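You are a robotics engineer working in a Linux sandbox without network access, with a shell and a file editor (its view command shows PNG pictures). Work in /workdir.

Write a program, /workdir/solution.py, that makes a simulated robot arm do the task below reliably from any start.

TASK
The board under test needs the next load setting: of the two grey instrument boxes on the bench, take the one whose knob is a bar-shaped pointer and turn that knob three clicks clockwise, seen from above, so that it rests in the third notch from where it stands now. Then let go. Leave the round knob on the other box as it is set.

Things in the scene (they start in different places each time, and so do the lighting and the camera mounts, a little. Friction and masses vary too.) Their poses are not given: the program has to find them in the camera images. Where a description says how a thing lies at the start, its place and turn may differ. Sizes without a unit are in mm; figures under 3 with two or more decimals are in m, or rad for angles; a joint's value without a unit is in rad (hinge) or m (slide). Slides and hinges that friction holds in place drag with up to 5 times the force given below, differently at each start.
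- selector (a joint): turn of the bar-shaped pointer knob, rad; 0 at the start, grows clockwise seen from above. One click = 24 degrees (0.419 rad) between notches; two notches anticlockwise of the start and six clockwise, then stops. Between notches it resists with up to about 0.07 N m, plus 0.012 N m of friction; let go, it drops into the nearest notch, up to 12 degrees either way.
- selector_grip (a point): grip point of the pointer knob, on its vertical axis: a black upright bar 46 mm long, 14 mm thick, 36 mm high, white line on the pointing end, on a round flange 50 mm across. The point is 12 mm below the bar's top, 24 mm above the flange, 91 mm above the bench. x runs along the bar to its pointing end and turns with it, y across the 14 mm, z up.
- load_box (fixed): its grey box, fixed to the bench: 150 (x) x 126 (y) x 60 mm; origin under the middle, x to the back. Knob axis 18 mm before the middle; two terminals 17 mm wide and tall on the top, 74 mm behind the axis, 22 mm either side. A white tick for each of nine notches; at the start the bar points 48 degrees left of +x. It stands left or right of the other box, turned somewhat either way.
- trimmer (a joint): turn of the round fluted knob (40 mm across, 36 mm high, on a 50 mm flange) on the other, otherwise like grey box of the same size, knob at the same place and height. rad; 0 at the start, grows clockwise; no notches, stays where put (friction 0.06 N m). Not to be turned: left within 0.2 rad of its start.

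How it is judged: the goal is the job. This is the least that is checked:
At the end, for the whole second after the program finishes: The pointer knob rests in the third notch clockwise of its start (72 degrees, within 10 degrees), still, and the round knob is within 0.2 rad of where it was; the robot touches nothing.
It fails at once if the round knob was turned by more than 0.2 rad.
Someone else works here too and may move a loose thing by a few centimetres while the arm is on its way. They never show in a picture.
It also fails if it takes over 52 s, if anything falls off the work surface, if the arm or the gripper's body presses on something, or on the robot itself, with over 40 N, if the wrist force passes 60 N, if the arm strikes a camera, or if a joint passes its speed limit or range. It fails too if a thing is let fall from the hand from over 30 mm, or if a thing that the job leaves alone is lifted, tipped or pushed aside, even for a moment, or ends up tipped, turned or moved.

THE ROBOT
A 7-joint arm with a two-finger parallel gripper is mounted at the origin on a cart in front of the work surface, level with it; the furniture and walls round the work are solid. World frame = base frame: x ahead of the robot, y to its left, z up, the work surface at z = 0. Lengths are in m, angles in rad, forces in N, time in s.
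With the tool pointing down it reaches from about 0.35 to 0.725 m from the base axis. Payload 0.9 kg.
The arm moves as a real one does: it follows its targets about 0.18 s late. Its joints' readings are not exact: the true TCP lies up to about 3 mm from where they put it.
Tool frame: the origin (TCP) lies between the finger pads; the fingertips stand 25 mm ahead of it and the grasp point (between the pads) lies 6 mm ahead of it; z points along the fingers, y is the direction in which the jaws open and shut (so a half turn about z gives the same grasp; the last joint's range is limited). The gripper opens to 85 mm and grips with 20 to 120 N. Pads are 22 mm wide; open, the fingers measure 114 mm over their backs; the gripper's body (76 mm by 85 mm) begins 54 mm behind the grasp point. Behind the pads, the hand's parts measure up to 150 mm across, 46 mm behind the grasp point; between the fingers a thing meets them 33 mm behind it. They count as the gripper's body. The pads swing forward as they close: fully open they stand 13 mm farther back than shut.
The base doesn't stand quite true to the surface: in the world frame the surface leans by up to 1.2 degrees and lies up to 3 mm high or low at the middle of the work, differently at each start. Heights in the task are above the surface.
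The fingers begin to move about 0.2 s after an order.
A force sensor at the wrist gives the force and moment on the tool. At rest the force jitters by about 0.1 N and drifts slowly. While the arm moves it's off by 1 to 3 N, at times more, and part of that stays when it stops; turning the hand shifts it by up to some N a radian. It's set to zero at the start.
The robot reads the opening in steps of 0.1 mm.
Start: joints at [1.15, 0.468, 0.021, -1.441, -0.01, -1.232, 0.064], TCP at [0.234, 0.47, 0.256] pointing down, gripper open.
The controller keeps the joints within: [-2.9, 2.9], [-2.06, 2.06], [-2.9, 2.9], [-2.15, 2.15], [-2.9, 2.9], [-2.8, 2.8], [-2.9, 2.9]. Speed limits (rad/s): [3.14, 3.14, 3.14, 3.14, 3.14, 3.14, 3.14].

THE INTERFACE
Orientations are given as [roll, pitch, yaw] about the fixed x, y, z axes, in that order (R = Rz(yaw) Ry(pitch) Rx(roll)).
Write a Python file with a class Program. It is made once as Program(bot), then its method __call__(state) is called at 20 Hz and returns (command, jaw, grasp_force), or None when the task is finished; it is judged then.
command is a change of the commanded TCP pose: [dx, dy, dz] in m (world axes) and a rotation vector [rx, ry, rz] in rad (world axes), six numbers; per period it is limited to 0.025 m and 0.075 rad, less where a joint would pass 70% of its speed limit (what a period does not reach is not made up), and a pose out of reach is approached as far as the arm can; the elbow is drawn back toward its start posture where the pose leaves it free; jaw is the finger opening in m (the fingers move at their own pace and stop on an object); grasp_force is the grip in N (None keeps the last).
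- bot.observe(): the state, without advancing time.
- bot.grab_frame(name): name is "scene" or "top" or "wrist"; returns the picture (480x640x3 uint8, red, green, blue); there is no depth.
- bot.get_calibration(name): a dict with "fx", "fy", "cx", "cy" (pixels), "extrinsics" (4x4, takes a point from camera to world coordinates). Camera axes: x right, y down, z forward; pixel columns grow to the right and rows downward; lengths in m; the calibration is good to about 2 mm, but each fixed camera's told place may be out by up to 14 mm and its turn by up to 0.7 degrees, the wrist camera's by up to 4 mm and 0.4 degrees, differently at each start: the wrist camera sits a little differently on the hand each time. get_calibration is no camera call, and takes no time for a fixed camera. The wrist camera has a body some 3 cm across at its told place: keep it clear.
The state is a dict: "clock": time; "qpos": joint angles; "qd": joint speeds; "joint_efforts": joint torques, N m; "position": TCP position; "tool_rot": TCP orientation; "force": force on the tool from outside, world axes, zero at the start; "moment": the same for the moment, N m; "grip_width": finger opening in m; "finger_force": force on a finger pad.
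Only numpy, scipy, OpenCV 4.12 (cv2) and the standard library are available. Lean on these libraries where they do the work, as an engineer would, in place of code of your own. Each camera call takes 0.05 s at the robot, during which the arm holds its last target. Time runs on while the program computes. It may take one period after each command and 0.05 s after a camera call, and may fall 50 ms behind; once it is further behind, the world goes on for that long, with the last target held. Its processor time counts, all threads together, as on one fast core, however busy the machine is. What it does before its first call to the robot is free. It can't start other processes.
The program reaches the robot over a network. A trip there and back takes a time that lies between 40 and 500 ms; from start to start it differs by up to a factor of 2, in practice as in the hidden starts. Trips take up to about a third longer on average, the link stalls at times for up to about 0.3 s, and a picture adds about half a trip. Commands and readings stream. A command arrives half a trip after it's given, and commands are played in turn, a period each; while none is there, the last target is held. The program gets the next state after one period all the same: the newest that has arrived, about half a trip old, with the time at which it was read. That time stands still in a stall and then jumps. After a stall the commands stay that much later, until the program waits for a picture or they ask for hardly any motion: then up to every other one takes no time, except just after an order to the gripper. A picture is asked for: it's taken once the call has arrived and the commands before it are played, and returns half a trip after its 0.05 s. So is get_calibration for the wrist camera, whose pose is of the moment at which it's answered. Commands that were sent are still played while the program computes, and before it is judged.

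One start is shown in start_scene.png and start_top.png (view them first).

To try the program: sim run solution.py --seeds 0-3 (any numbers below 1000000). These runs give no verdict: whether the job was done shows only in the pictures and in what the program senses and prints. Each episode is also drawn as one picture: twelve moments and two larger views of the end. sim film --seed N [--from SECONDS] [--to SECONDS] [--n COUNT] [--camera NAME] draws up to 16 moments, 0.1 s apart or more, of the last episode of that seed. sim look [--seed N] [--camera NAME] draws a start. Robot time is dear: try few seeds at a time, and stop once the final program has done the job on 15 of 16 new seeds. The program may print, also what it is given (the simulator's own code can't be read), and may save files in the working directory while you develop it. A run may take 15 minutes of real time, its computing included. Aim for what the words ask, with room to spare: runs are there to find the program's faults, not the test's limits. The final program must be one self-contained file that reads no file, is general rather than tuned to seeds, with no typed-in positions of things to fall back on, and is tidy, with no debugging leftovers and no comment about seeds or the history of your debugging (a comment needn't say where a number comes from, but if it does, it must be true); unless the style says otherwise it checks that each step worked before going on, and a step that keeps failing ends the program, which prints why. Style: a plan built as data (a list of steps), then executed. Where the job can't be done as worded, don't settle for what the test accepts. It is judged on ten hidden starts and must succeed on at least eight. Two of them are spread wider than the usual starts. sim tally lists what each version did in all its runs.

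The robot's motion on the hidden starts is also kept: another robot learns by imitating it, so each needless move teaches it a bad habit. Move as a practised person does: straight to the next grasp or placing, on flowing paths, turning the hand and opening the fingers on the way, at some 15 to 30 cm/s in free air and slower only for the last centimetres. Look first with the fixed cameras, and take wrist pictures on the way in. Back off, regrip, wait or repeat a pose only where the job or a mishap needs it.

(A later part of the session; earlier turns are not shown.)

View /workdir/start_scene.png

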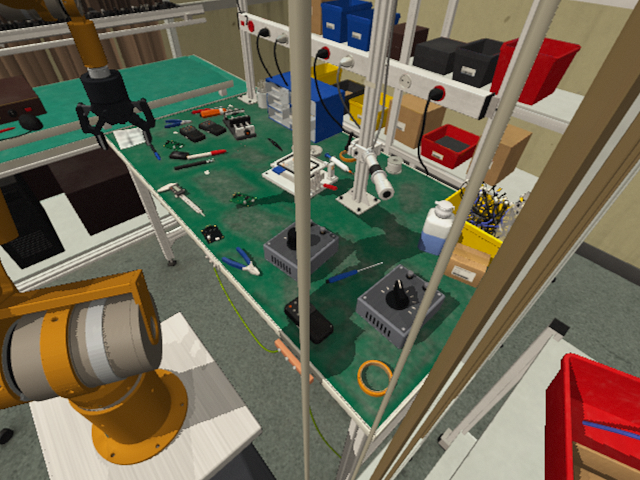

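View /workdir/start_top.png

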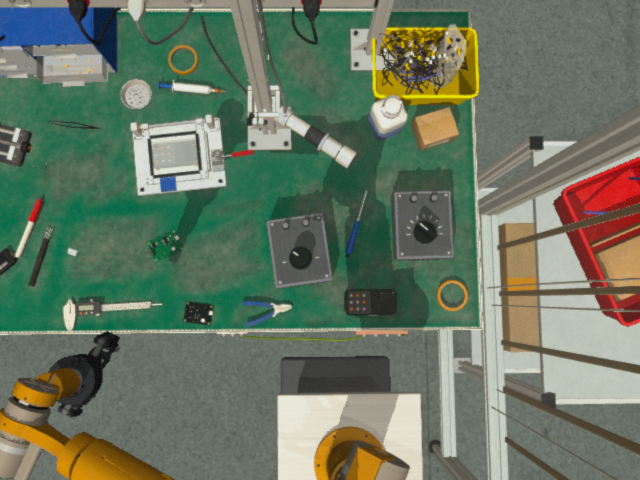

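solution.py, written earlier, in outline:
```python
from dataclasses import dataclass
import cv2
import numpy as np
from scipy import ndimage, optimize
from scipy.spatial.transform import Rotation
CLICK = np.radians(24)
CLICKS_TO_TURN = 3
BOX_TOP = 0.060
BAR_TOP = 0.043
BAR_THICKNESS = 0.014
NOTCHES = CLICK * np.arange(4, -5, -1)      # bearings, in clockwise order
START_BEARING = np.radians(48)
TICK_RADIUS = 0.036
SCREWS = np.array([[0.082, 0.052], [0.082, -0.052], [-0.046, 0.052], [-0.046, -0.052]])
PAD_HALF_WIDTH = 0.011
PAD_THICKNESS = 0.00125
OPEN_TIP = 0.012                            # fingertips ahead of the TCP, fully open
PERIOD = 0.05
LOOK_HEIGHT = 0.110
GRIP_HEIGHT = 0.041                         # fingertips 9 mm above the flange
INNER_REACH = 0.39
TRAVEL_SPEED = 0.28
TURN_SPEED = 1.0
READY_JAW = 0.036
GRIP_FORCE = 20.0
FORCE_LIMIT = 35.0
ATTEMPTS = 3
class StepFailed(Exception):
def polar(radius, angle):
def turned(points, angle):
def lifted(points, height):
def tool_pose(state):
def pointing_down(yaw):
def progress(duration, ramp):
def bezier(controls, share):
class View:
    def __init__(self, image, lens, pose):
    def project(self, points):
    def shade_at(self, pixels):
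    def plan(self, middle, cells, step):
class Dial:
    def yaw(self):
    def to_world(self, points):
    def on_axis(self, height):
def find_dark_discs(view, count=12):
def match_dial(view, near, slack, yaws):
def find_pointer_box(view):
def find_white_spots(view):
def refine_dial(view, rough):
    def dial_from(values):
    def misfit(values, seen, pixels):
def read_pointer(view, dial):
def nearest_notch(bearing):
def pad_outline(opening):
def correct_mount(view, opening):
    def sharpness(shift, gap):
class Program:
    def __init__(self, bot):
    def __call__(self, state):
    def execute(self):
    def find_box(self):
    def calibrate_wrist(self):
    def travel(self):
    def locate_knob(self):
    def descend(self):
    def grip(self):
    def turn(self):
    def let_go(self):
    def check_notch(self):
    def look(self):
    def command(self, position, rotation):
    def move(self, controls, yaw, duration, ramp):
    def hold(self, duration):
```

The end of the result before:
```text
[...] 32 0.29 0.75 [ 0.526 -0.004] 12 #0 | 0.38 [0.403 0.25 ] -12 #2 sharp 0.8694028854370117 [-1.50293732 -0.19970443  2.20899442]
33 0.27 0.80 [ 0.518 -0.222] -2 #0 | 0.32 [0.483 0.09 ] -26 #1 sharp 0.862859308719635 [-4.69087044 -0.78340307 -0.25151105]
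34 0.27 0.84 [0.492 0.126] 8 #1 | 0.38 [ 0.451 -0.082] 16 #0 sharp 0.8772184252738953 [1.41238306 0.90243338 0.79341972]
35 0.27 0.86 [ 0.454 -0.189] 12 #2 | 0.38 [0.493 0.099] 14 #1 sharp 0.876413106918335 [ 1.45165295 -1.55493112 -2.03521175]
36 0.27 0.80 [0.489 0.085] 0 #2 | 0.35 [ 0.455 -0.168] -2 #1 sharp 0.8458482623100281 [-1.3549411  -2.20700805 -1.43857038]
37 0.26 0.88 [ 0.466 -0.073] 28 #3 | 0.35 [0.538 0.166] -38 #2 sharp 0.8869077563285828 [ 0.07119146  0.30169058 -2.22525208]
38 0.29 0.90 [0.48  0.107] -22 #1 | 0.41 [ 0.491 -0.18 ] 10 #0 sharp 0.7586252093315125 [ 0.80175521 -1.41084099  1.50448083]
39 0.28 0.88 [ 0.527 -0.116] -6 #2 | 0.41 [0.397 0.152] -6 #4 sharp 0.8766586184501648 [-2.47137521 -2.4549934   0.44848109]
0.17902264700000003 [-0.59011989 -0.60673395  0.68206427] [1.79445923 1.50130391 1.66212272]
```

```bash
cd /workdir; cat > tail.py <<'E'

import pickle, time
_P = Program
class _Bot:
    def __init__(s, b): s.b=b; s.frames=[]; s.cal=[]
    def observe(s): return s.b.observe()
    def get_calibration(s,n):
        c=s.b.get_calibration(n); s.cal.append((n,c,s.b.observe())); return c
    def grab_frame(s,n):
        i=s.b.grab_frame(n); s.frames.append((n,i,s.b.observe())); return i
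class Program(_P):
    def __init__(s, bot):
        s.log=[]; s.looks=[]; super().__init__(_Bot(bot))
    def look(s,*a):
        r=super().look(*a)
        s.looks.append((s.dial.origin,s.dial.rotation.as_euler('xyz'),s.bearing))
        print('look',(s.dial.origin*1e3).round(2),s.dial.rotation.as_euler('xyz',degrees=True).round(2),'bearing %.1f'%np.degrees(s.bearing),'qd %.3f'%abs(s.state['qd']).max())
        return r
    def __call__(s, st):
        r=super().__call__(st)
        s.log.append((st,s.position.copy(),s.rotation.as_euler('xyz'),s.jaw))
        if r is None:
            pickle.dump(dict(log=s.log,frames=s.bot.frames,cal=s.bot.cal,looks=s.looks,mount=s.mount),open('data/r_%d.pkl'%int(time.time()*1000),'wb'))
        return r
E
cat > dev.sh <<'E'
cat solution.py tail.py > dbg.py; sim run dbg.py --seeds $1
E
sh dev.sh 0-1
```

```text
seed 0: ran (10.75 s, 0.27 s of it while the program computed)
  peaks (forces smoothed over 0.04 s; joint_speed as a share of its limit): {'wrist_N': 19.48, 'joint_speed': 0.27}
  printed:
    find the pointer box 0.0
    sharp 0.8417699933052063 [ 1.4208511  -2.03202195  1.30912654]
    calibrate the wrist camera 0.0
    travel to the knob 3.2583
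    look [546.59 160.8   63.68] [  0.74   0.82 -37.63] bearing 49.0 qd 0.050
    locate the knob 3.875
    reach round the bar 5.0583
    grip the bar 5.675
    turn the knob 7.4
    let go 8.7583
    look [547.79 161.74  65.52] [  0.61   0.91 -37.5 ] bearing -26.0 qd 0.031
    check the notch 9.3583
seed 1: ran (11.86 s, 0.23 s of it while the program computed)
  peaks (forces smoothed over 0.04 s; joint_speed as a share of its limit): {'wrist_N': 32.99, 'joint_speed': 0.26}
  printed:
    find the pointer box 0.0
    sharp 0.8073648810386658 [0.82769235 1.94668568 0.68234663]
    calibrate the wrist camera 0.0
    travel to the knob 4.25
    look [ 547.36 -134.26   59.97] [ 0.76  1.16 38.79] bearing 50.8 qd 0.010
    locate the knob 4.9083
    reach round the bar 6.0
    grip the bar 6.6417
    turn the knob 8.3583
    let go 9.7417
    look [ 546.08 -132.5    61.34] [ 0.09  1.36 38.78] bearing -25.7 qd 0.023
    check the notch 10.4333
seed 0 drawn, picture: /workdir/pics/film_4_0.png
seed 1 drawn, picture: /workdir/pics/film_4_1.png
2 run
```

```bash
cd /workdir; cat > an.py <<'E'
import pickle,glob,sys,numpy as np,cv2
from solution import *
fs=sorted(glob.glob('data/r_*'))[-int(sys.argv[1]):]
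rows=[]
for f in fs:
    d=pickle.load(open(f,'rb'));print(f)
    for n,c,st in d['cal']:
        if n=='wrist':print((np.linalg.inv(tool_pose(st))@c['extrinsics'])[:3,3],st['clock'])
    t0=d['frames'][2][2]['clock']
    for i,(st,p,r,j) in enumerate(d['log']):
        if st['clock']>t0-.5 and (i%2==0):
            Rm=tool_pose(st)[:3,:3]
            print('%.2f'%st['clock'],((st['position']-p)*1e3).round(1),'z %.1f'%(st['position'][2]*1e3),'yaw %.1f %.1f'%(np.degrees(r[2]),np.degrees(st['tool_rot'][2])),'Ft',(st['force']@Rm).round(1),'Mz %.2f'%st['moment'][2],'w %.1f ff %.1f'%(st['grip_width']*1e3,st['finger_force']),j)
    rows.append(np.hstack([f[1] for f in d['frames'][2:4]]))
cv2.imwrite('m.png',cv2.resize(np.vstack(rows)[...,::-1],None,fx=1.5,fy=1.5))
E
python3 an.py 2
```

View /workdir/m.png

View /workdir/pics/film_4_0.png

```text
data/r_1799216182902.pkl
[ 0.06661161  0.0083621  -0.11683986] 0.6333
3.43 [-13.3   9.1   6.2] z 176.2 yaw 10.0 12.0 Ft [ 1.1  1.7 -1. ] Mz -0.02 w 36.0 ff 0.0 0.036
4.01 [0.  0.7 0.9] z 170.5 yaw 10.0 10.0 Ft [1.  0.9 0.1] Mz -0.01 w 36.0 ff 0.0 0.036
4.11 [0.8 0.7 3.2] z 170.5 yaw 10.0 10.0 Ft [1. 1. 0.] Mz -0.03 w 36.0 ff 0.0 0.036
4.18 [2.2 1.2 8.5] z 170.5 yaw 10.0 10.0 Ft [0.9 1.1 0.1] Mz -0.01 w 36.0 ff 0.0 0.036
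4.29 [ 4.   1.8 15.8] z 170.4 yaw 10.1 10.0 Ft [0.9 1.  0.1] Mz -0.00 w 36.0 ff 0.0 0.036
4.40 [ 5.7  2.4 23.7] z 170.2 yaw 10.1 10.0 Ft [0.8 0.9 0. ] Mz -0.03 w 36.0 ff 0.0 0.036
4.49 [ 7.   2.8 32.2] z 169.6 yaw 10.2 10.0 Ft [ 1.1  0.7 -0. ] Mz -0.01 w 36.0 ff 0.0 0.036
4.60 [ 6.5  2.4 39.2] z 166.1 yaw 10.3 10.0 Ft [ 1.4  0.9 -0.1] Mz -0.02 w 36.0 ff 0.0 0.036
4.69 [ 5.1  1.6 45.5] z 161.7 yaw 10.3 10.1 Ft [ 0.5  1.7 -0.4] Mz -0.01 w 36.0 ff 0.0 0.036
4.80 [ 3.4  0.8 46.3] z 154.5 yaw 10.4 10.1 Ft [0.6 1.4 0.2] Mz -0.01 w 36.0 ff 0.0 0.036
4.87 [ 2.4  0.4 44.3] z 148.8 yaw 10.4 10.1 Ft [ 1.3  1.6 -0.4] Mz -0.03 w 36.0 ff 0.0 0.036
5.01 [ 1.1  0.  31. ] z 134.9 yaw 10.4 10.2 Ft [ 1.6  1.7 -0.2] Mz -0.00 w 36.0 ff 0.0 0.036
5.11 [ 0.6  0.  20.4] z 124.4 yaw 10.4 10.3 Ft [0.1 1.1 0.8] Mz -0.01 w 36.0 ff 0.0 0.0
5.21 [ 0.2  0.1 11.1] z 115.0 yaw 10.4 10.3 Ft [1.1 2.  0.7] Mz -0.02 w 36.0 ff 0.0 0.0
5.31 [-0.   0.1  4.9] z 108.8 yaw 10.4 10.3 Ft [1.2 1.6 0.8] Mz -0.01 w 36.0 ff 0.0 0.0
5.40 [0.1 0.2 2.3] z 106.2 yaw 10.4 10.4 Ft [0.8 0.7 0.5] Mz -0.00 w 36.0 ff 0.0 0.0
5.50 [0.2 0.2 1.3] z 105.3 yaw 10.4 10.4 Ft [0.8 1.2 0. ] Mz -0.01 w 36.0 ff 0.0 0.0
5.61 [0.2 0.3 0.7] z 104.7 yaw 10.4 10.4 Ft [ 1.1  1.  -0.1] Mz -0.01 w 22.7 ff 0.0 0.0
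5.67 [0.1 1.1 0.6] z 104.5 yaw 10.3 10.4 Ft [ -1.7  -5.4 -10.9] Mz -0.04 w 13.6 ff 28.9 0.0
5.81 [0.1 1.2 0.5] z 104.4 yaw 9.5 10.4 Ft [ -6.   -1.2 -17.4] Mz 0.00 w 13.6 ff 30.1 0.0
5.90 [0.1 1.2 0.5] z 104.4 yaw 6.7 10.4 Ft [ -6.   -1.1 -17.8] Mz -0.00 w 13.6 ff 30.1 0.0
6.01 [0.1 1.2 0.5] z 104.4 yaw 2.0 10.4 Ft [ -5.4  -1.2 -17.3] Mz -0.01 w 13.6 ff 30.1 0.0
6.11 [0.1 1.2 0.5] z 104.4 yaw -3.5 10.3 Ft [ -5.  -1. -17.] Mz 0.00 w 13.6 ff 30.0 0.0
6.21 [0.1 1.2 0.5] z 104.4 yaw -9.0 9.8 Ft [ -5.3  -0.7 -16.9] Mz 0.03 w 13.6 ff 30.0 0.0
6.26 [0.1 1.2 0.5] z 104.4 yaw -14.6 9.1 Ft [ -5.6  -0.5 -17. ] Mz 0.03 w 13.6 ff 29.9 0.0
6.40 [-0.   1.1  0.6] z 104.5 yaw -20.1 5.0 Ft [ 2.  -2.2 -4.4] Mz 0.08 w 13.6 ff 28.2 0.0
6.51 [0.  1.  0.6] z 104.5 yaw -25.6 0.1 Ft [-2.3 -1.6 -7.6] Mz 0.06 w 13.6 ff 28.6 0.0
6.60 [-0.   1.   0.6] z 104.5 yaw -31.2 -4.6 Ft [-0.9 -1.6 -7.1] Mz -0.03 w 13.6 ff 28.5 0.0
6.69 [-0.   1.   0.6] z 104.5 yaw -36.7 -9.6 Ft [ 0.6 -2.2 -8. ] Mz -0.06 w 13.6 ff 28.6 0.0
6.79 [-0.   1.   0.6] z 104.6 yaw -42.3 -15.0 Ft [-0.9 -1.1 -7.5] Mz 0.03 w 13.6 ff 28.6 0.0
6.87 [-0.   1.   0.6] z 104.6 yaw -47.8 -19.1 Ft [-0.8 -1.4 -8.9] Mz 0.08 w 13.6 ff 28.6 0.0
6.99 [-0.   1.   0.7] z 104.6 yaw -53.3 -26.1 Ft [-0.8 -0.9 -8.5] Mz -0.00 w 13.6 ff 28.7 0.0
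7.12 [-0.   1.   0.7] z 104.6 yaw -58.0 -33.0 Ft [-1.9 -0.9 -9. ] Mz -0.07 w 13.6 ff 28.7 0.0
7.20 [-0.1  1.   0.7] z 104.6 yaw -60.8 -37.6 Ft [-1.6 -0.1 -8.7] Mz -0.02 w 13.6 ff 28.7 0.0
7.31 [-0.1  1.   0.7] z 104.6 yaw -61.6 -43.6 Ft [-1.4 -0.2 -8.8] Mz 0.09 w 13.6 ff 28.7 0.0
7.40 [-0.1  1.   0.7] z 104.6 yaw -61.6 -48.6 Ft [-1.8  0.3 -9.7] Mz 0.02 w 13.6 ff 28.8 0.036
7.51 [-0.1  0.9  0.7] z 104.6 yaw -61.6 -54.1 Ft [-1.5  0.7 -8.8] Mz -0.07 w 13.6 ff 28.8 0.036
7.61 [-0.1  0.9  0.7] z 104.6 yaw -61.6 -57.8 Ft [-1.6  1.  -8.9] Mz -0.07 w 13.6 ff 28.9 0.036
7.71 [-0.1  0.9  0.7] z 104.6 yaw -61.6 -60.0 Ft [-2.   1.1 -9.2] Mz -0.06 w 13.6 ff 28.9 0.036
7.79 [-0.1  1.   0.7] z 104.6 yaw -61.6 -60.9 Ft [ -1.6   2.5 -13.1] Mz -0.03 w 13.6 ff 29.4 0.036
7.89 [-0.   0.6  0.1] z 104.0 yaw -61.6 -61.3 Ft [2.8 0.7 1. ] Mz -0.03 w 17.2 ff 0.0 0.036
8.01 [-0.3  0.1 -2.4] z 102.4 yaw -61.6 -61.5 Ft [3.1 0.8 0.1] Mz -0.03 w 34.4 ff 0.0 0.036
8.10 [-0.4  0.1 -7.9] z 102.2 yaw -61.6 -61.6 Ft [ 2.8  0.4 -0.1] Mz -0.03 w 36.0 ff 0.0 0.036
8.19 [ -0.2   0.3 -18.9] z 103.1 yaw -61.6 -61.6 Ft [ 2.7  0.5 -0.2] Mz -0.02 w 36.0 ff 0.0 0.036
8.28 [ -0.1   0.7 -34.7] z 103.7 yaw -61.6 -61.6 Ft [3.  0.5 0. ] Mz -0.01 w 36.0 ff 0.0 0.036
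8.39 [ -0.1   1.1 -50.4] z 104.5 yaw -61.6 -61.6 Ft [ 3.   0.8 -0.1] Mz -0.03 w 36.0 ff 0.0 0.036
8.49 [  0.4   1.4 -59.7] z 107.0 yaw -61.6 -61.6 Ft [2.9 0.3 0.1] Mz -0.03 w 36.0 ff 0.0 0.036
8.61 [ -1.9   0.6 -57.3] z 114.8 yaw -61.6 -61.7 Ft [3.7 1.4 1.8] Mz -0.03 w 36.0 ff 0.0 0.036
8.70 [ -1.4   0.6 -46.1] z 126.8 yaw -61.6 -61.7 Ft [3.8 1.2 0.1] Mz -0.03 w 36.0 ff 0.0 0.036
8.81 [ -0.3   0.6 -29. ] z 143.9 yaw -61.6 -61.6 Ft [3.  0.1 0.7] Mz -0.04 w 36.0 ff 0.0 0.036
8.89 [ -0.    0.5 -17.2] z 155.7 yaw -61.6 -61.6 Ft [ 3.6  1.3 -0.2] Mz -0.03 w 36.0 ff 0.0 0.036
data/r_1799216183928.pkl
[ 0.06661156  0.00836001 -0.11683773] 0.7417
4.45 [-6.7  9.8  3.8] z 173.7 yaw 88.0 87.1 Ft [-0.1  0.3 -0.6] Mz -0.00 w 36.0 ff 0.0 0.036
5.01 [-0.6  1.5  2.1] z 170.7 yaw 88.0 88.0 Ft [ 0.5  0.2 -0.2] Mz 0.02 w 36.0 ff 0.0 0.036
5.12 [-2.6  4.4  6.5] z 170.7 yaw 87.9 88.0 Ft [ 0.5  0.3 -0.2] Mz 0.00 w 36.0 ff 0.0 0.036
5.22 [-6.   9.4 13.8] z 170.6 yaw 87.8 88.0 Ft [ 0.6  0.3 -0.2] Mz 0.00 w 36.0 ff 0.0 0.036
5.30 [-9.6 14.6 22.5] z 170.6 yaw 87.6 88.0 Ft [ 0.5  0.3 -0.3] Mz 0.00 w 36.0 ff 0.0 0.036
5.42 [-12.1  17.8  30.7] z 169.6 yaw 87.4 88.0 Ft [ 0.5  0.2 -0. ] Mz -0.00 w 36.0 ff 0.0 0.036
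5.49 [-12.4  18.3  38.8] z 167.5 yaw 87.2 87.9 Ft [ 0.7  0.3 -0.4] Mz 0.01 w 36.0 ff 0.0 0.036
5.59 [-9.7 15.3 44.7] z 162.3 yaw 87.0 87.9 Ft [ 1.1  0.6 -0.1] Mz -0.00 w 36.0 ff 0.0 0.036
5.70 [-6.  10.2 46.2] z 154.1 yaw 86.9 87.7 Ft [ 0.2 -0.1  0.4] Mz -0.00 w 36.0 ff 0.0 0.036
5.81 [-2.8  5.5 42.6] z 144.5 yaw 86.8 87.5 Ft [0.1 0.  0.1] Mz -0.00 w 36.0 ff 0.0 0.036
5.92 [ 0.2  2.2 34.5] z 134.7 yaw 86.8 87.3 Ft [ 0.9 -0.4  0.5] Mz 0.00 w 36.0 ff 0.0 0.036
6.00 [ 2.   0.8 27. ] z 127.1 yaw 86.8 87.2 Ft [-0.6 -0.2 -0.7] Mz -0.00 w 36.0 ff 0.0 0.0
6.10 [ 1.6  0.4 17.3] z 117.4 yaw 86.8 87.1 Ft [ 0.7  0.2 -0.2] Mz -0.02 w 36.0 ff 0.0 0.0
6.21 [0.8 0.4 8.4] z 108.5 yaw 86.8 86.9 Ft [ 0.8  0.  -0.1] Mz -0.02 w 36.0 ff 0.0 0.0
6.29 [0.4 0.4 4.2] z 104.3 yaw 86.8 86.9 Ft [0.4 0.5 0.3] Mz -0.01 w 36.0 ff 0.0 0.0
6.39 [0.4 0.3 2.1] z 102.2 yaw 86.8 86.8 Ft [0.6 0.1 0. ] Mz -0.01 w 36.0 ff 0.0 0.0
6.49 [0.4 0.3 1.4] z 101.5 yaw 86.8 86.8 Ft [0.4 0.3 0.1] Mz -0.00 w 36.0 ff 0.0 0.0
6.60 [0.4 0.2 1. ] z 101.1 yaw 86.8 86.8 Ft [0.5 0.4 0. ] Mz -0.00 w 22.7 ff 0.0 0.0
6.69 [-1.4  0.2  0.9] z 101.0 yaw 86.5 86.8 Ft [  3.3  -5.  -22.5] Mz 0.01 w 13.6 ff 27.6 0.0
6.82 [-1.4  0.2  0.9] z 101.0 yaw 84.8 86.8 Ft [  3.6  -7.9 -24.6] Mz 0.01 w 13.6 ff 27.9 0.0
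6.90 [-1.3  0.2  0.8] z 100.9 yaw 81.0 86.8 Ft [  4.1  -9.7 -27.3] Mz 0.00 w 13.6 ff 28.3 0.0
7.02 [-1.3  0.2  0.9] z 101.0 yaw 75.7 86.8 Ft [  4.2 -10.6 -25.9] Mz 0.01 w 13.6 ff 28.1 0.0
7.11 [-1.3  0.2  0.9] z 101.0 yaw 70.2 86.7 Ft [  4.4 -11.1 -25.9] Mz 0.04 w 13.6 ff 28.1 0.0
7.19 [-1.3  0.2  0.9] z 101.0 yaw 64.6 86.3 Ft [  4.1 -11.3 -25.6] Mz 0.04 w 13.6 ff 28.2 0.0
7.31 [-1.5  0.2  0.9] z 101.0 yaw 59.1 84.3 Ft [  2.6  -6.4 -18.8] Mz 0.08 w 13.6 ff 27.2 0.0
7.37 [-1.6  0.2  1. ] z 101.1 yaw 53.6 82.4 Ft [  2.   -3.8 -11.9] Mz 0.10 w 13.6 ff 26.0 0.0
7.50 [-1.8  0.2  1. ] z 101.1 yaw 48.0 76.5 Ft [  2.4  -6.6 -16.1] Mz 0.07 w 13.6 ff 26.6 0.0
7.60 [-2.   0.2  1. ] z 101.1 yaw 42.5 71.3 Ft [  2.1  -7.6 -15.5] Mz -0.01 w 13.6 ff 26.7 0.0
7.70 [-2.2  0.3  1. ] z 101.1 yaw 36.9 65.9 Ft [  0.8  -8.4 -16.8] Mz -0.01 w 13.6 ff 26.8 0.0
7.79 [-2.3  0.3  1. ] z 101.1 yaw 31.4 60.9 Ft [ -0.4  -9.4 -18.1] Mz 0.08 w 13.6 ff 26.9 0.0
7.89 [-2.5  0.4  1. ] z 101.1 yaw 25.9 55.5 Ft [ -0.2 -10.  -17.4] Mz 0.12 w 13.6 ff 27.1 0.0
8.00 [-2.7  0.5  1. ] z 101.1 yaw 20.6 49.6 Ft [ -1.5 -11.1 -18.9] Mz 0.03 w 13.6 ff 27.1 0.0
8.09 [-2.8  0.6  1. ] z 101.1 yaw 16.8 44.7 Ft [ -2.4 -11.3 -18.8] Mz -0.01 w 13.6 ff 27.2 0.0
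8.22 [-2.9  0.8  1. ] z 101.1 yaw 15.1 38.2 Ft [ -3.3 -11.7 -18.7] Mz 0.08 w 13.6 ff 27.3 0.0
8.31 [-3.   0.9  1.1] z 101.2 yaw 14.8 33.2 Ft [ -5.3 -12.5 -20.4] Mz 0.12 w 13.6 ff 27.4 0.0
8.41 [-3.2  1.1  1.1] z 101.2 yaw 14.8 27.8 Ft [ -5.8 -11.1 -21. ] Mz 0.10 w 13.6 ff 27.5 0.036
8.51 [-3.2  1.2  1.1] z 101.2 yaw 14.8 22.7 Ft [ -7.3 -11.6 -21. ] Mz -0.01 w 13.6 ff 27.6 0.036
8.59 [-3.3  1.4  1.1] z 101.2 yaw 14.8 19.4 Ft [ -8.4 -12.1 -21. ] Mz -0.03 w 13.6 ff 27.7 0.036
8.68 [-3.3  1.4  1.1] z 101.2 yaw 14.8 17.1 Ft [ -8.8 -11.7 -21.2] Mz 0.01 w 13.6 ff 27.7 0.036
8.77 [-3.3  1.5  1.1] z 101.2 yaw 14.8 15.8 Ft [ -9.3 -12.2 -22.1] Mz 0.02 w 13.6 ff 27.7 0.036
8.92 [-1.   1.1  0.3] z 100.4 yaw 14.8 15.1 Ft [ 0.4 -0.  -1.1] Mz -0.01 w 19.5 ff 0.0 0.036
9.02 [-0.1  0.5 -1.4] z 99.5 yaw 14.8 14.9 Ft [-0.8  0.  -0.3] Mz 0.00 w 34.4 ff 0.0 0.036
9.12 [-0.4  0.2 -7.7] z 98.6 yaw 14.8 14.8 Ft [-1. -0.  0.] Mz -0.01 w 36.0 ff 0.0 0.036
9.18 [ -0.8   0.1 -19.7] z 98.4 yaw 14.8 14.8 Ft [-0.8 -0.   0. ] Mz -0.01 w 36.0 ff 0.0 0.036
9.23 [ -1.1   0.1 -35.8] z 98.8 yaw 14.8 14.8 Ft [-0.8 -0.1 -0.3] Mz 0.00 w 36.0 ff 0.0 0.036
9.39 [ -1.2   0.1 -51. ] z 100.0 yaw 14.8 14.8 Ft [-1.1 -0.2  0.1] Mz -0.00 w 36.0 ff 0.0 0.036
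9.49 [ -1.2  -0.  -61.6] z 101.3 yaw 14.8 14.8 Ft [-1.1 -0.4  0.7] Mz 0.01 w 36.0 ff 0.0 0.036
9.60 [ -2.2   0.1 -62.8] z 105.5 yaw 14.8 14.8 Ft [-0.9 -0.7 -0. ] Mz 0.01 w 36.0 ff 0.0 0.036
9.69 [ -3.2   0.4 -55.3] z 113.7 yaw 14.8 14.8 Ft [-0.3  0.   0.2] Mz 0.00 w 36.0 ff 0.0 0.036
9.79 [ -1.8   0.3 -40.8] z 128.3 yaw 14.8 14.8 Ft [-1.1  0.9 -1.4] Mz 0.01 w 36.0 ff 0.0 0.036
9.92 [ -0.6   0.2 -21.7] z 147.3 yaw 14.8 14.8 Ft [-1.1 -0.5 -0.1] Mz -0.00 w 36.0 ff 0.0 0.036
```

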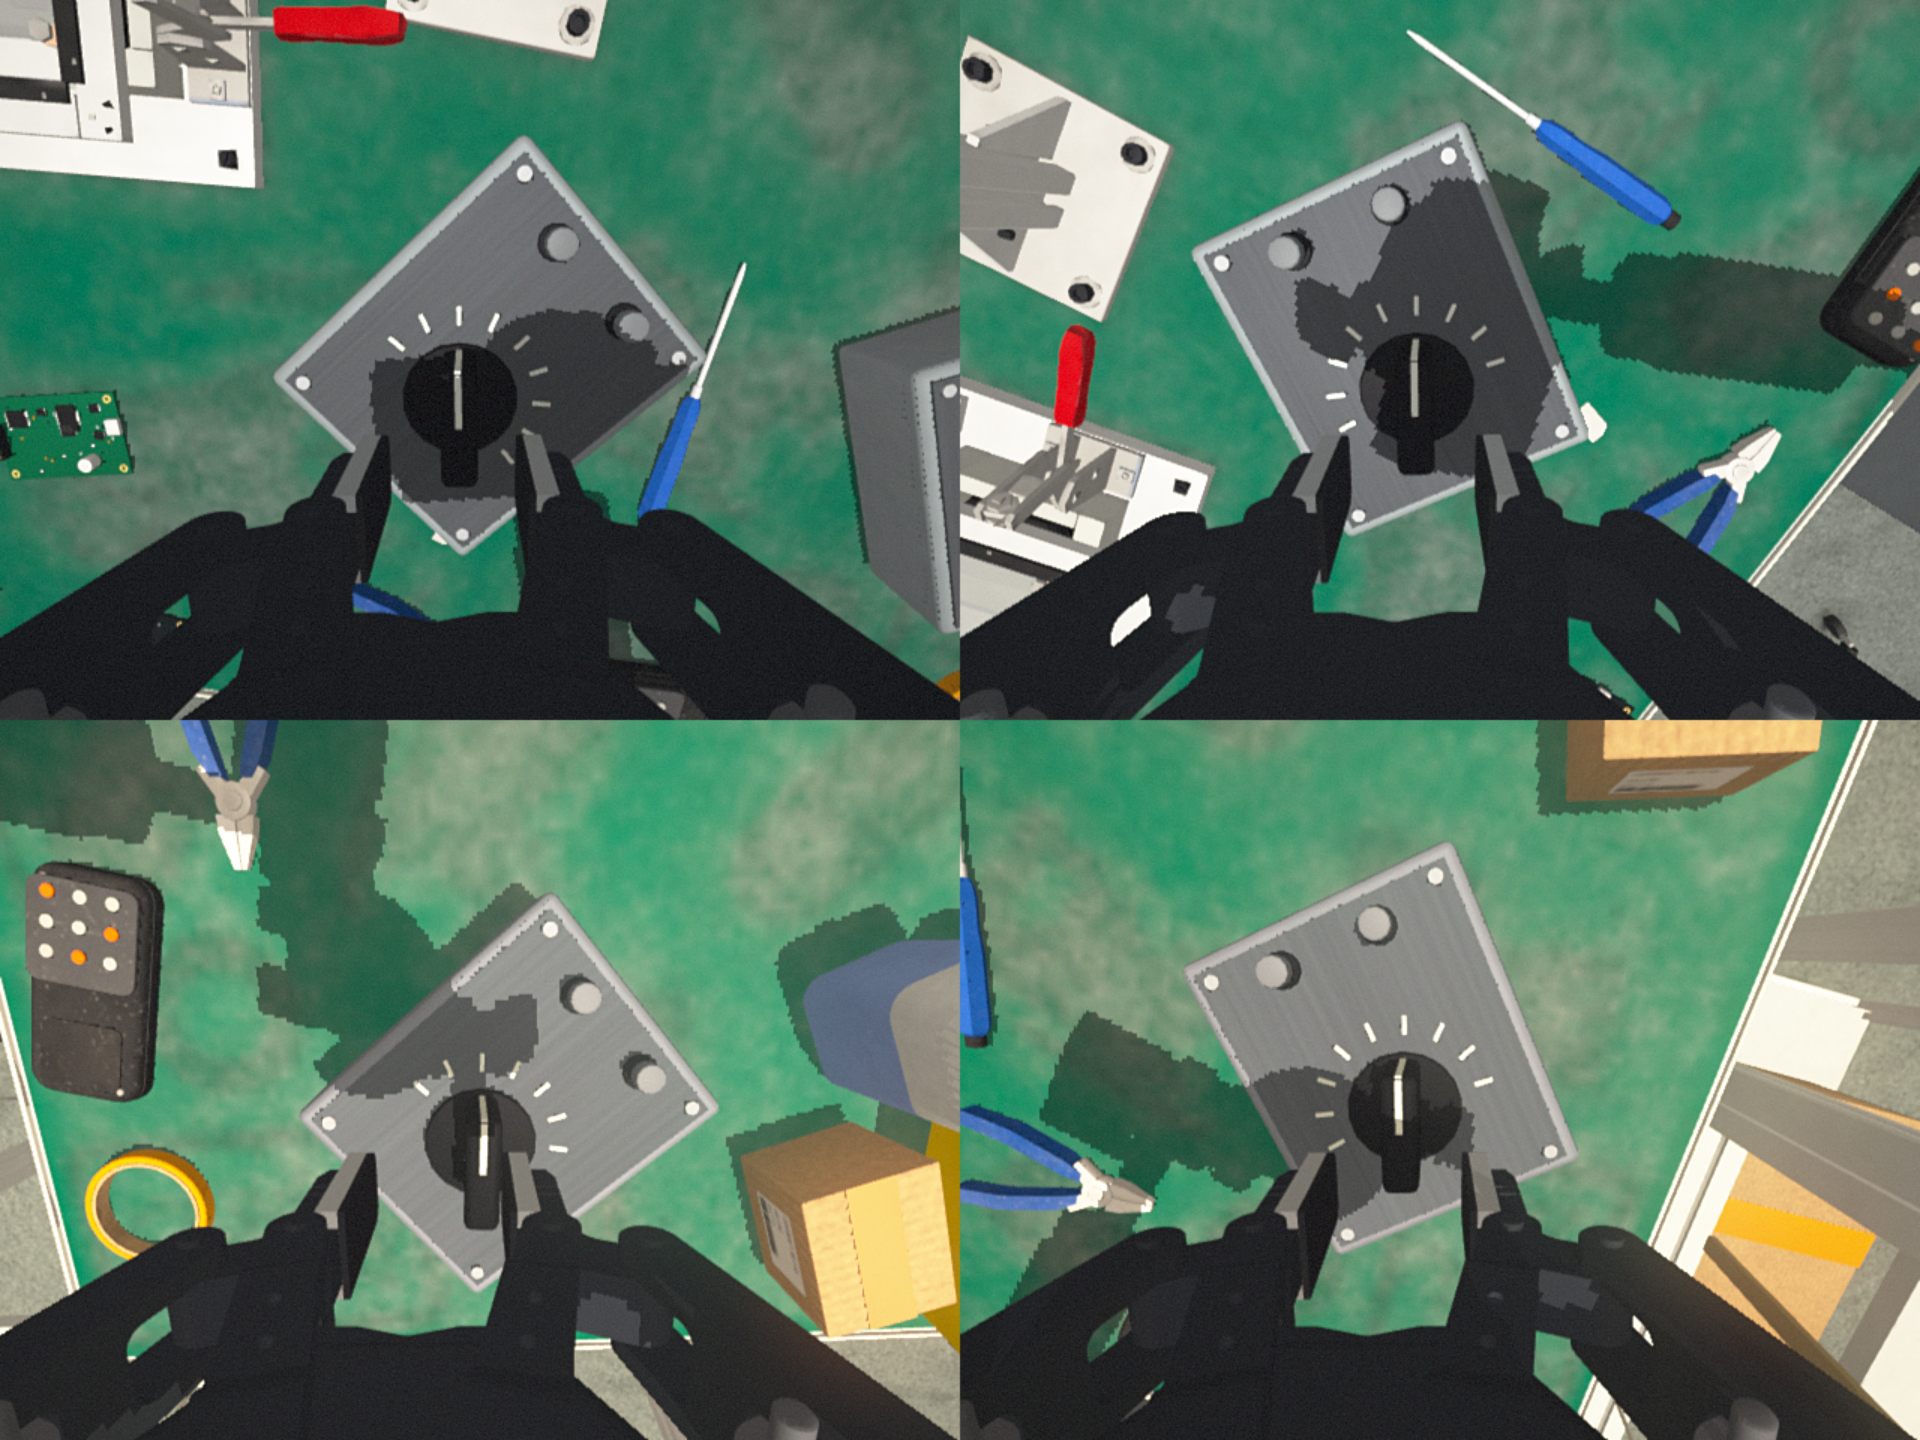

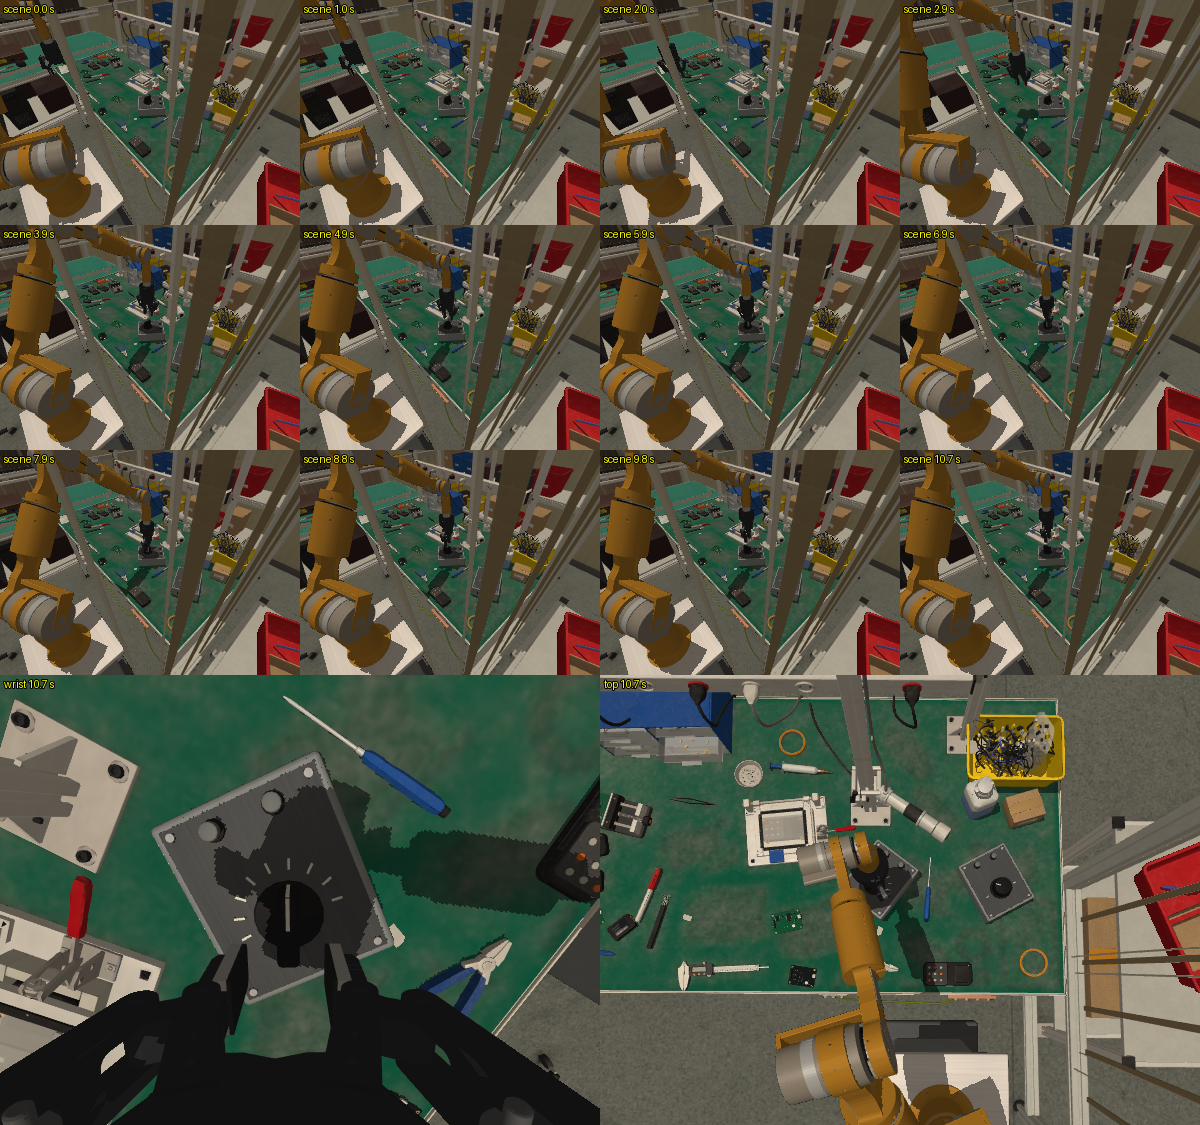

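```bash
cd /workdir; cat > tail2.py <<'E'

import pickle, time
_P = Program
class Program(_P):
    def execute(s):
        s.find_box()
        s.lens = s.bot.get_calibration("wrist")
        told = np.linalg.inv(tool_pose(s.bot.observe())) @ s.lens["extrinsics"]
        im0=s.bot.grab_frame("wrist")
        s.mount = correct_mount(View(im0, s.lens, told), s.state["grip_width"])
        yield from s.travel(); yield from s.hold(.3); s.look()
        out=[]
        for h,a in [(.11,48),(.085,90),(.15,20),(.085,-20),(.11,-60),(.085,-110)]:
            yield from s.move([s.dial.on_axis(h)], s.dial.yaw+np.radians(a),1.3,.4)
            yield from s.hold(.6)
            im=s.bot.grab_frame('wrist'); out.append((im,s.bot.observe()))
        pickle.dump(dict(im0=im0,told=told,mount=s.mount,lens=s.lens,out=out,dial=(s.dial.origin,s.dial.yaw)),open('data/c_%d.pkl'%int(time.time()*1000),'wb'))
E
cat solution.py tail2.py > cal.py; sim run cal.py --seeds 9-11
cat > ba.py <<'E'
import pickle,glob
from solution import *
np.set_printoptions(suppress=True,precision=2,linewidth=150)
def spots(view):
    k=cv2.getStructuringElement(cv2.MORPH_ELLIPSE,(17,17))
    b=cv2.morphologyEx(view.shade,cv2.MORPH_TOPHAT,k)
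    l,n=ndimage.label(b>.35,np.ones((3,3)))
    return np.reshape(ndimage.center_of_mass(b-.3,l,np.arange(1,n+1)),(-1,2))[:,::-1]
D=[pickle.load(open(f,'rb')) for f in sorted(glob.glob('data/c_*'))]
obs=[]
M0=lifted(np.vstack([polar(TICK_RADIUS,NOTCHES),SCREWS]),0.)
for k,d in enumerate(D):
    for im,st in d['out']:
        v=View(im,d['lens'],tool_pose(st)@d['mount'])
        try: dl=refine_dial(v,Dial(d['dial'][0],Rotation.from_euler('z',d['dial'][1])))
        except StepFailed as e: print(e); continue
        s=spots(v);e=v.project(dl.to_world(M0));g=np.linalg.norm(e[:,None]-s,axis=-1);seen=g.min(1)<2.5
        print(k,dl.origin*1e3,dl.rotation.as_euler('xyz',degrees=True),seen.sum(),g.min(1))
        obs.append((k,v,tool_pose(st),seen,s[g[seen].argmin(1)]))
def res(p,k1=True):
    g=p[:8];M=np.vstack([lifted(polar(g[0]/1e3,NOTCHES),0.),np.array([[g[1],g[3],g[4]],[g[1],-g[3],g[4]],[g[2],g[3],g[4]],[g[2],-g[3],g[4]]])/1e3]);r=[]
    for k,v,H,seen,px in obs:
        q=p[8+12*k:20+12*k];m=D[k]['told'].copy();m[:3,3]+=q[:3]/1e3;m[:3,:3]=Rotation.from_rotvec(q[3:6],degrees=True).as_matrix()@m[:3,:3]
        v.pose=H@m;u=v.project(Dial(q[6:9]/1e3,Rotation.from_euler('xyz',q[9:],degrees=True)).to_world(M[seen]))
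        n=(u-v.centre)/v.focal;u=v.centre+v.focal*n*(1+g[5]+g[6]*(n**2).sum(1,keepdims=True))
        r.append((u-px).ravel())
    return np.concatenate(r+[g[5:8]*W,p[8+2::12]-[1e3*(d['mount']-d['told'])[2,3] for d in D]])
p0=np.r_[36,82,-46,52,0,0,0,0,np.concatenate([np.r_[np.zeros(6),d['dial'][0]*1e3,0,0,np.degrees(d['dial'][1])] for d in D])]
for W in (1e5,1):
  f=optimize.least_squares(res,p0,loss='soft_l1',f_scale=.3,x_scale='jac');print(f.x[:5],f.x[5:7]*100,np.median(abs(f.fun)),f.fun.std())
  for k,d in enumerate(D):
    q=f.x[8+12*k:20+12*k];m=d['told'].copy();m[:3,3]+=q[:3]/1e3;m[:3,:3]=Rotation.from_rotvec(q[3:6],degrees=True).as_matrix()@m[:3,:3]
    print(q,(d['mount']-d['told'])[:3,3]*1e3,'err at knob',[ ((d['mount']@np.linalg.inv(m)@[0,0,z,1])[:3]-[0,0,z])*1e3 for z in (.01,.11)])
E
python3 ba.py
```

```text
seed 9: ran (20.03 s, 0.12 s of it while the program computed)
  peaks (forces smoothed over 0.04 s; joint_speed as a share of its limit): {'wrist_N': 0.66, 'joint_speed': 0.37}
  printed:
    sharp 0.7205872535705566 [-0.73699443 -2.30450069  0.94418939]
seed 10: ran (18.81 s, 0.16 s of it while the program computed)
  peaks (forces smoothed over 0.04 s; joint_speed as a share of its limit): {'wrist_N': 0.77, 'joint_speed': 0.37}
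  printed:
    sharp 0.8553306460380554 [ 1.58482723  1.74226457 -1.68544904]
seed 11: ran (19.39 s, 0.18 s of it while the program computed)
  peaks (forces smoothed over 0.04 s; joint_speed as a share of its limit): {'wrist_N': 0.64, 'joint_speed': 0.37}
  printed:
    sharp 0.8589670062065125 [ 2.40319517 -1.8012643  -1.40899299]
seed 9 drawn, picture: /workdir/pics/film_7_9.png
seed 10 drawn, picture: /workdir/pics/film_7_10.png
seed 11 drawn, picture: /workdir/pics/film_7_11.png
3 run
0 [474.15 282.82  63.82] [0.17 0.91 0.78] 13 [0.6  0.38 0.4  0.18 0.14 0.16 0.2  0.25 0.37 1.11 0.67 1.31 0.78]
0 [475.07 283.5   65.8 ] [0.33 0.01 0.84] 10 [0.1  0.05 0.21 0.01 0.66 0.36 0.61 0.08 0.17 2.59 3.68 2.46 5.89]
0 [473.62 282.77  64.45] [0.09 2.55 0.82] 13 [0.25 0.31 0.18 0.12 0.1  0.12 0.26 0.09 0.14 0.57 0.23 1.43 2.05]
0 [474.79 283.91  65.34] [0.25 1.08 0.87] 12 [9.44 0.47 0.3  0.09 0.04 0.3  0.41 0.65 0.42 0.42 0.9  1.59 1.25]
0 [474.39 283.48  63.8 ] [0.19 0.25 0.72] 12 [ 0.4  19.86  0.22  0.1   0.04  0.21  0.35  0.32  0.52  1.07  1.38  1.25  1.13]
0 [475.9  284.14  64.21] [ 0.42 -0.61  0.76] 9 [ 0.75  0.53  8.53  0.24  4.61  0.22  0.45  0.68  0.53  3.06  1.02 25.53  1.42]
1 [469.52 223.82  56.87] [-0.18 -0.39 -5.99] 13 [0.54 0.46 0.42 0.24 0.09 0.18 0.35 0.41 0.3  0.95 0.56 1.28 0.78]
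1 [470.63 224.8   57.98] [-0.41 -1.17 -5.81] 10 [ 0.3   0.22  0.24  0.19  0.07  0.3   0.7   0.26  0.27  1.93  3.5  28.71  5.06]
1 [467.93 222.83  56.15] [-1.14  0.83 -5.8 ] 12 [ 0.57  0.59  0.45  0.21  0.04  0.16  0.2   0.29  0.14  0.7   0.35  0.72 14.8 ]
1 [469.03 224.74  58.87] [-0.1   1.5  -5.76] 11 [3.85 0.24 0.26 0.28 0.09 0.26 0.36 0.34 0.33 0.63 0.75 4.09 2.04]
1 [468.7  225.04  56.65] [-0.41 -0.33 -5.82] 11 [ 0.31  7.22  0.26  0.09  0.14  0.23  0.33  0.48  0.52  0.7   1.18  0.52 23.31]
1 [469.75 225.65  57.96] [ 0.1  -1.29 -5.83] 12 [0.7  1.82 7.46 0.27 0.13 0.09 0.31 0.06 0.05 1.77 1.47 0.25 2.  ]
2 [ 438.94 -131.95   62.4 ] [-0.2   0.59  9.68] 13 [0.41 0.36 0.48 0.19 0.16 0.17 0.38 0.25 0.33 1.08 0.74 1.32 0.61]
2 [ 439.67 -131.61   63.33] [-0.38 -0.05  9.93] 10 [ 0.19  0.07  0.19  0.13  0.33  0.1  12.89  0.3   0.29  2.18  4.4   1.54  6.59]
2 [ 437.73 -131.8    61.88] [-0.55  1.71  9.82] 12 [0.39 0.37 0.23 0.21 0.15 0.17 0.35 0.1  0.17 0.83 0.34 1.02 3.65]
2 [ 438.85 -131.58   63.72] [-0.04  1.48  9.64] 11 [6.17 0.14 0.24 0.26 0.1  0.16 0.37 0.48 0.75 0.23 1.37 2.62 0.88]
2 [ 437.82 -131.21   61.9 ] [-1.03  0.36  9.81] 12 [ 0.42 10.49  0.32  0.13  0.13  0.16  0.3   0.41  0.35  0.71  1.27  0.53  1.4 ]
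2 [ 439.17 -131.37   63.19] [ 0.09 -0.59  9.85] 12 [ 0.3   0.86 10.1   0.08  0.18  0.22  0.04  0.83  0.22  1.77  1.66  0.13  2.3 ]
[ 35.2   79.92 -44.77  49.86   0.69] [-0.  0.] 0.24301864920067828 0.5380759579980203
[-13.94  30.    -1.68  -0.62   0.53  28.63 476.11 283.76  69.31   0.17   0.06 -27.82] [ 1.58  1.74 -1.69] err at knob [array([ 2.11,  0.64, -0.83]), array([ 0.96, -0.17, -0.84])]
[ -4.64 -24.65  -1.41   1.03   1.04 -22.38 469.19 225.25  61.72  -0.06  -1.69  16.57] [ 2.4  -1.8  -1.41] err at knob [array([ 2.8 , -0.19, -1.27]), array([ 0.68,  1.2 , -1.3 ])]
[  -4.98   -7.53    0.95   -0.33    0.87   -3.24  439.03 -131.5    67.44   -0.43   -0.06   12.96] [-0.74 -2.3   0.94] err at knob [array([ 2.51,  0.98, -0.98]), array([ 1.  ,  0.36, -0.99])]
[ 36.38  82.22 -46.06  51.36   0.71] [-3.83  1.76] 0.2166234968095182 0.5239877902538701
[-12.25  30.27  -1.68  -0.51   0.14  27.84 476.09 283.82  71.23  -0.     0.66 -27.02] [ 1.58  1.74 -1.69] err at knob [array([ 1.5 ,  0.3 , -0.38]), array([ 1.05, -0.49, -0.38])]
[ -3.01 -24.74  -1.41   0.94   0.64 -22.04 469.21 225.29  63.63  -0.14  -1.13  16.23] [ 2.4  -1.8  -1.41] err at knob [array([ 2.13, -0.35, -0.81]), array([ 0.73,  1.04, -0.83])]
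[  -3.71  -10.41    0.95   -0.31    0.52   -6.    438.97 -131.55   69.21   -0.55    0.41   15.73] [-0.74 -2.3   0.94] err at knob [array([ 2.  ,  0.78, -0.59]), array([ 1.12,  0.19, -0.6 ])]
```

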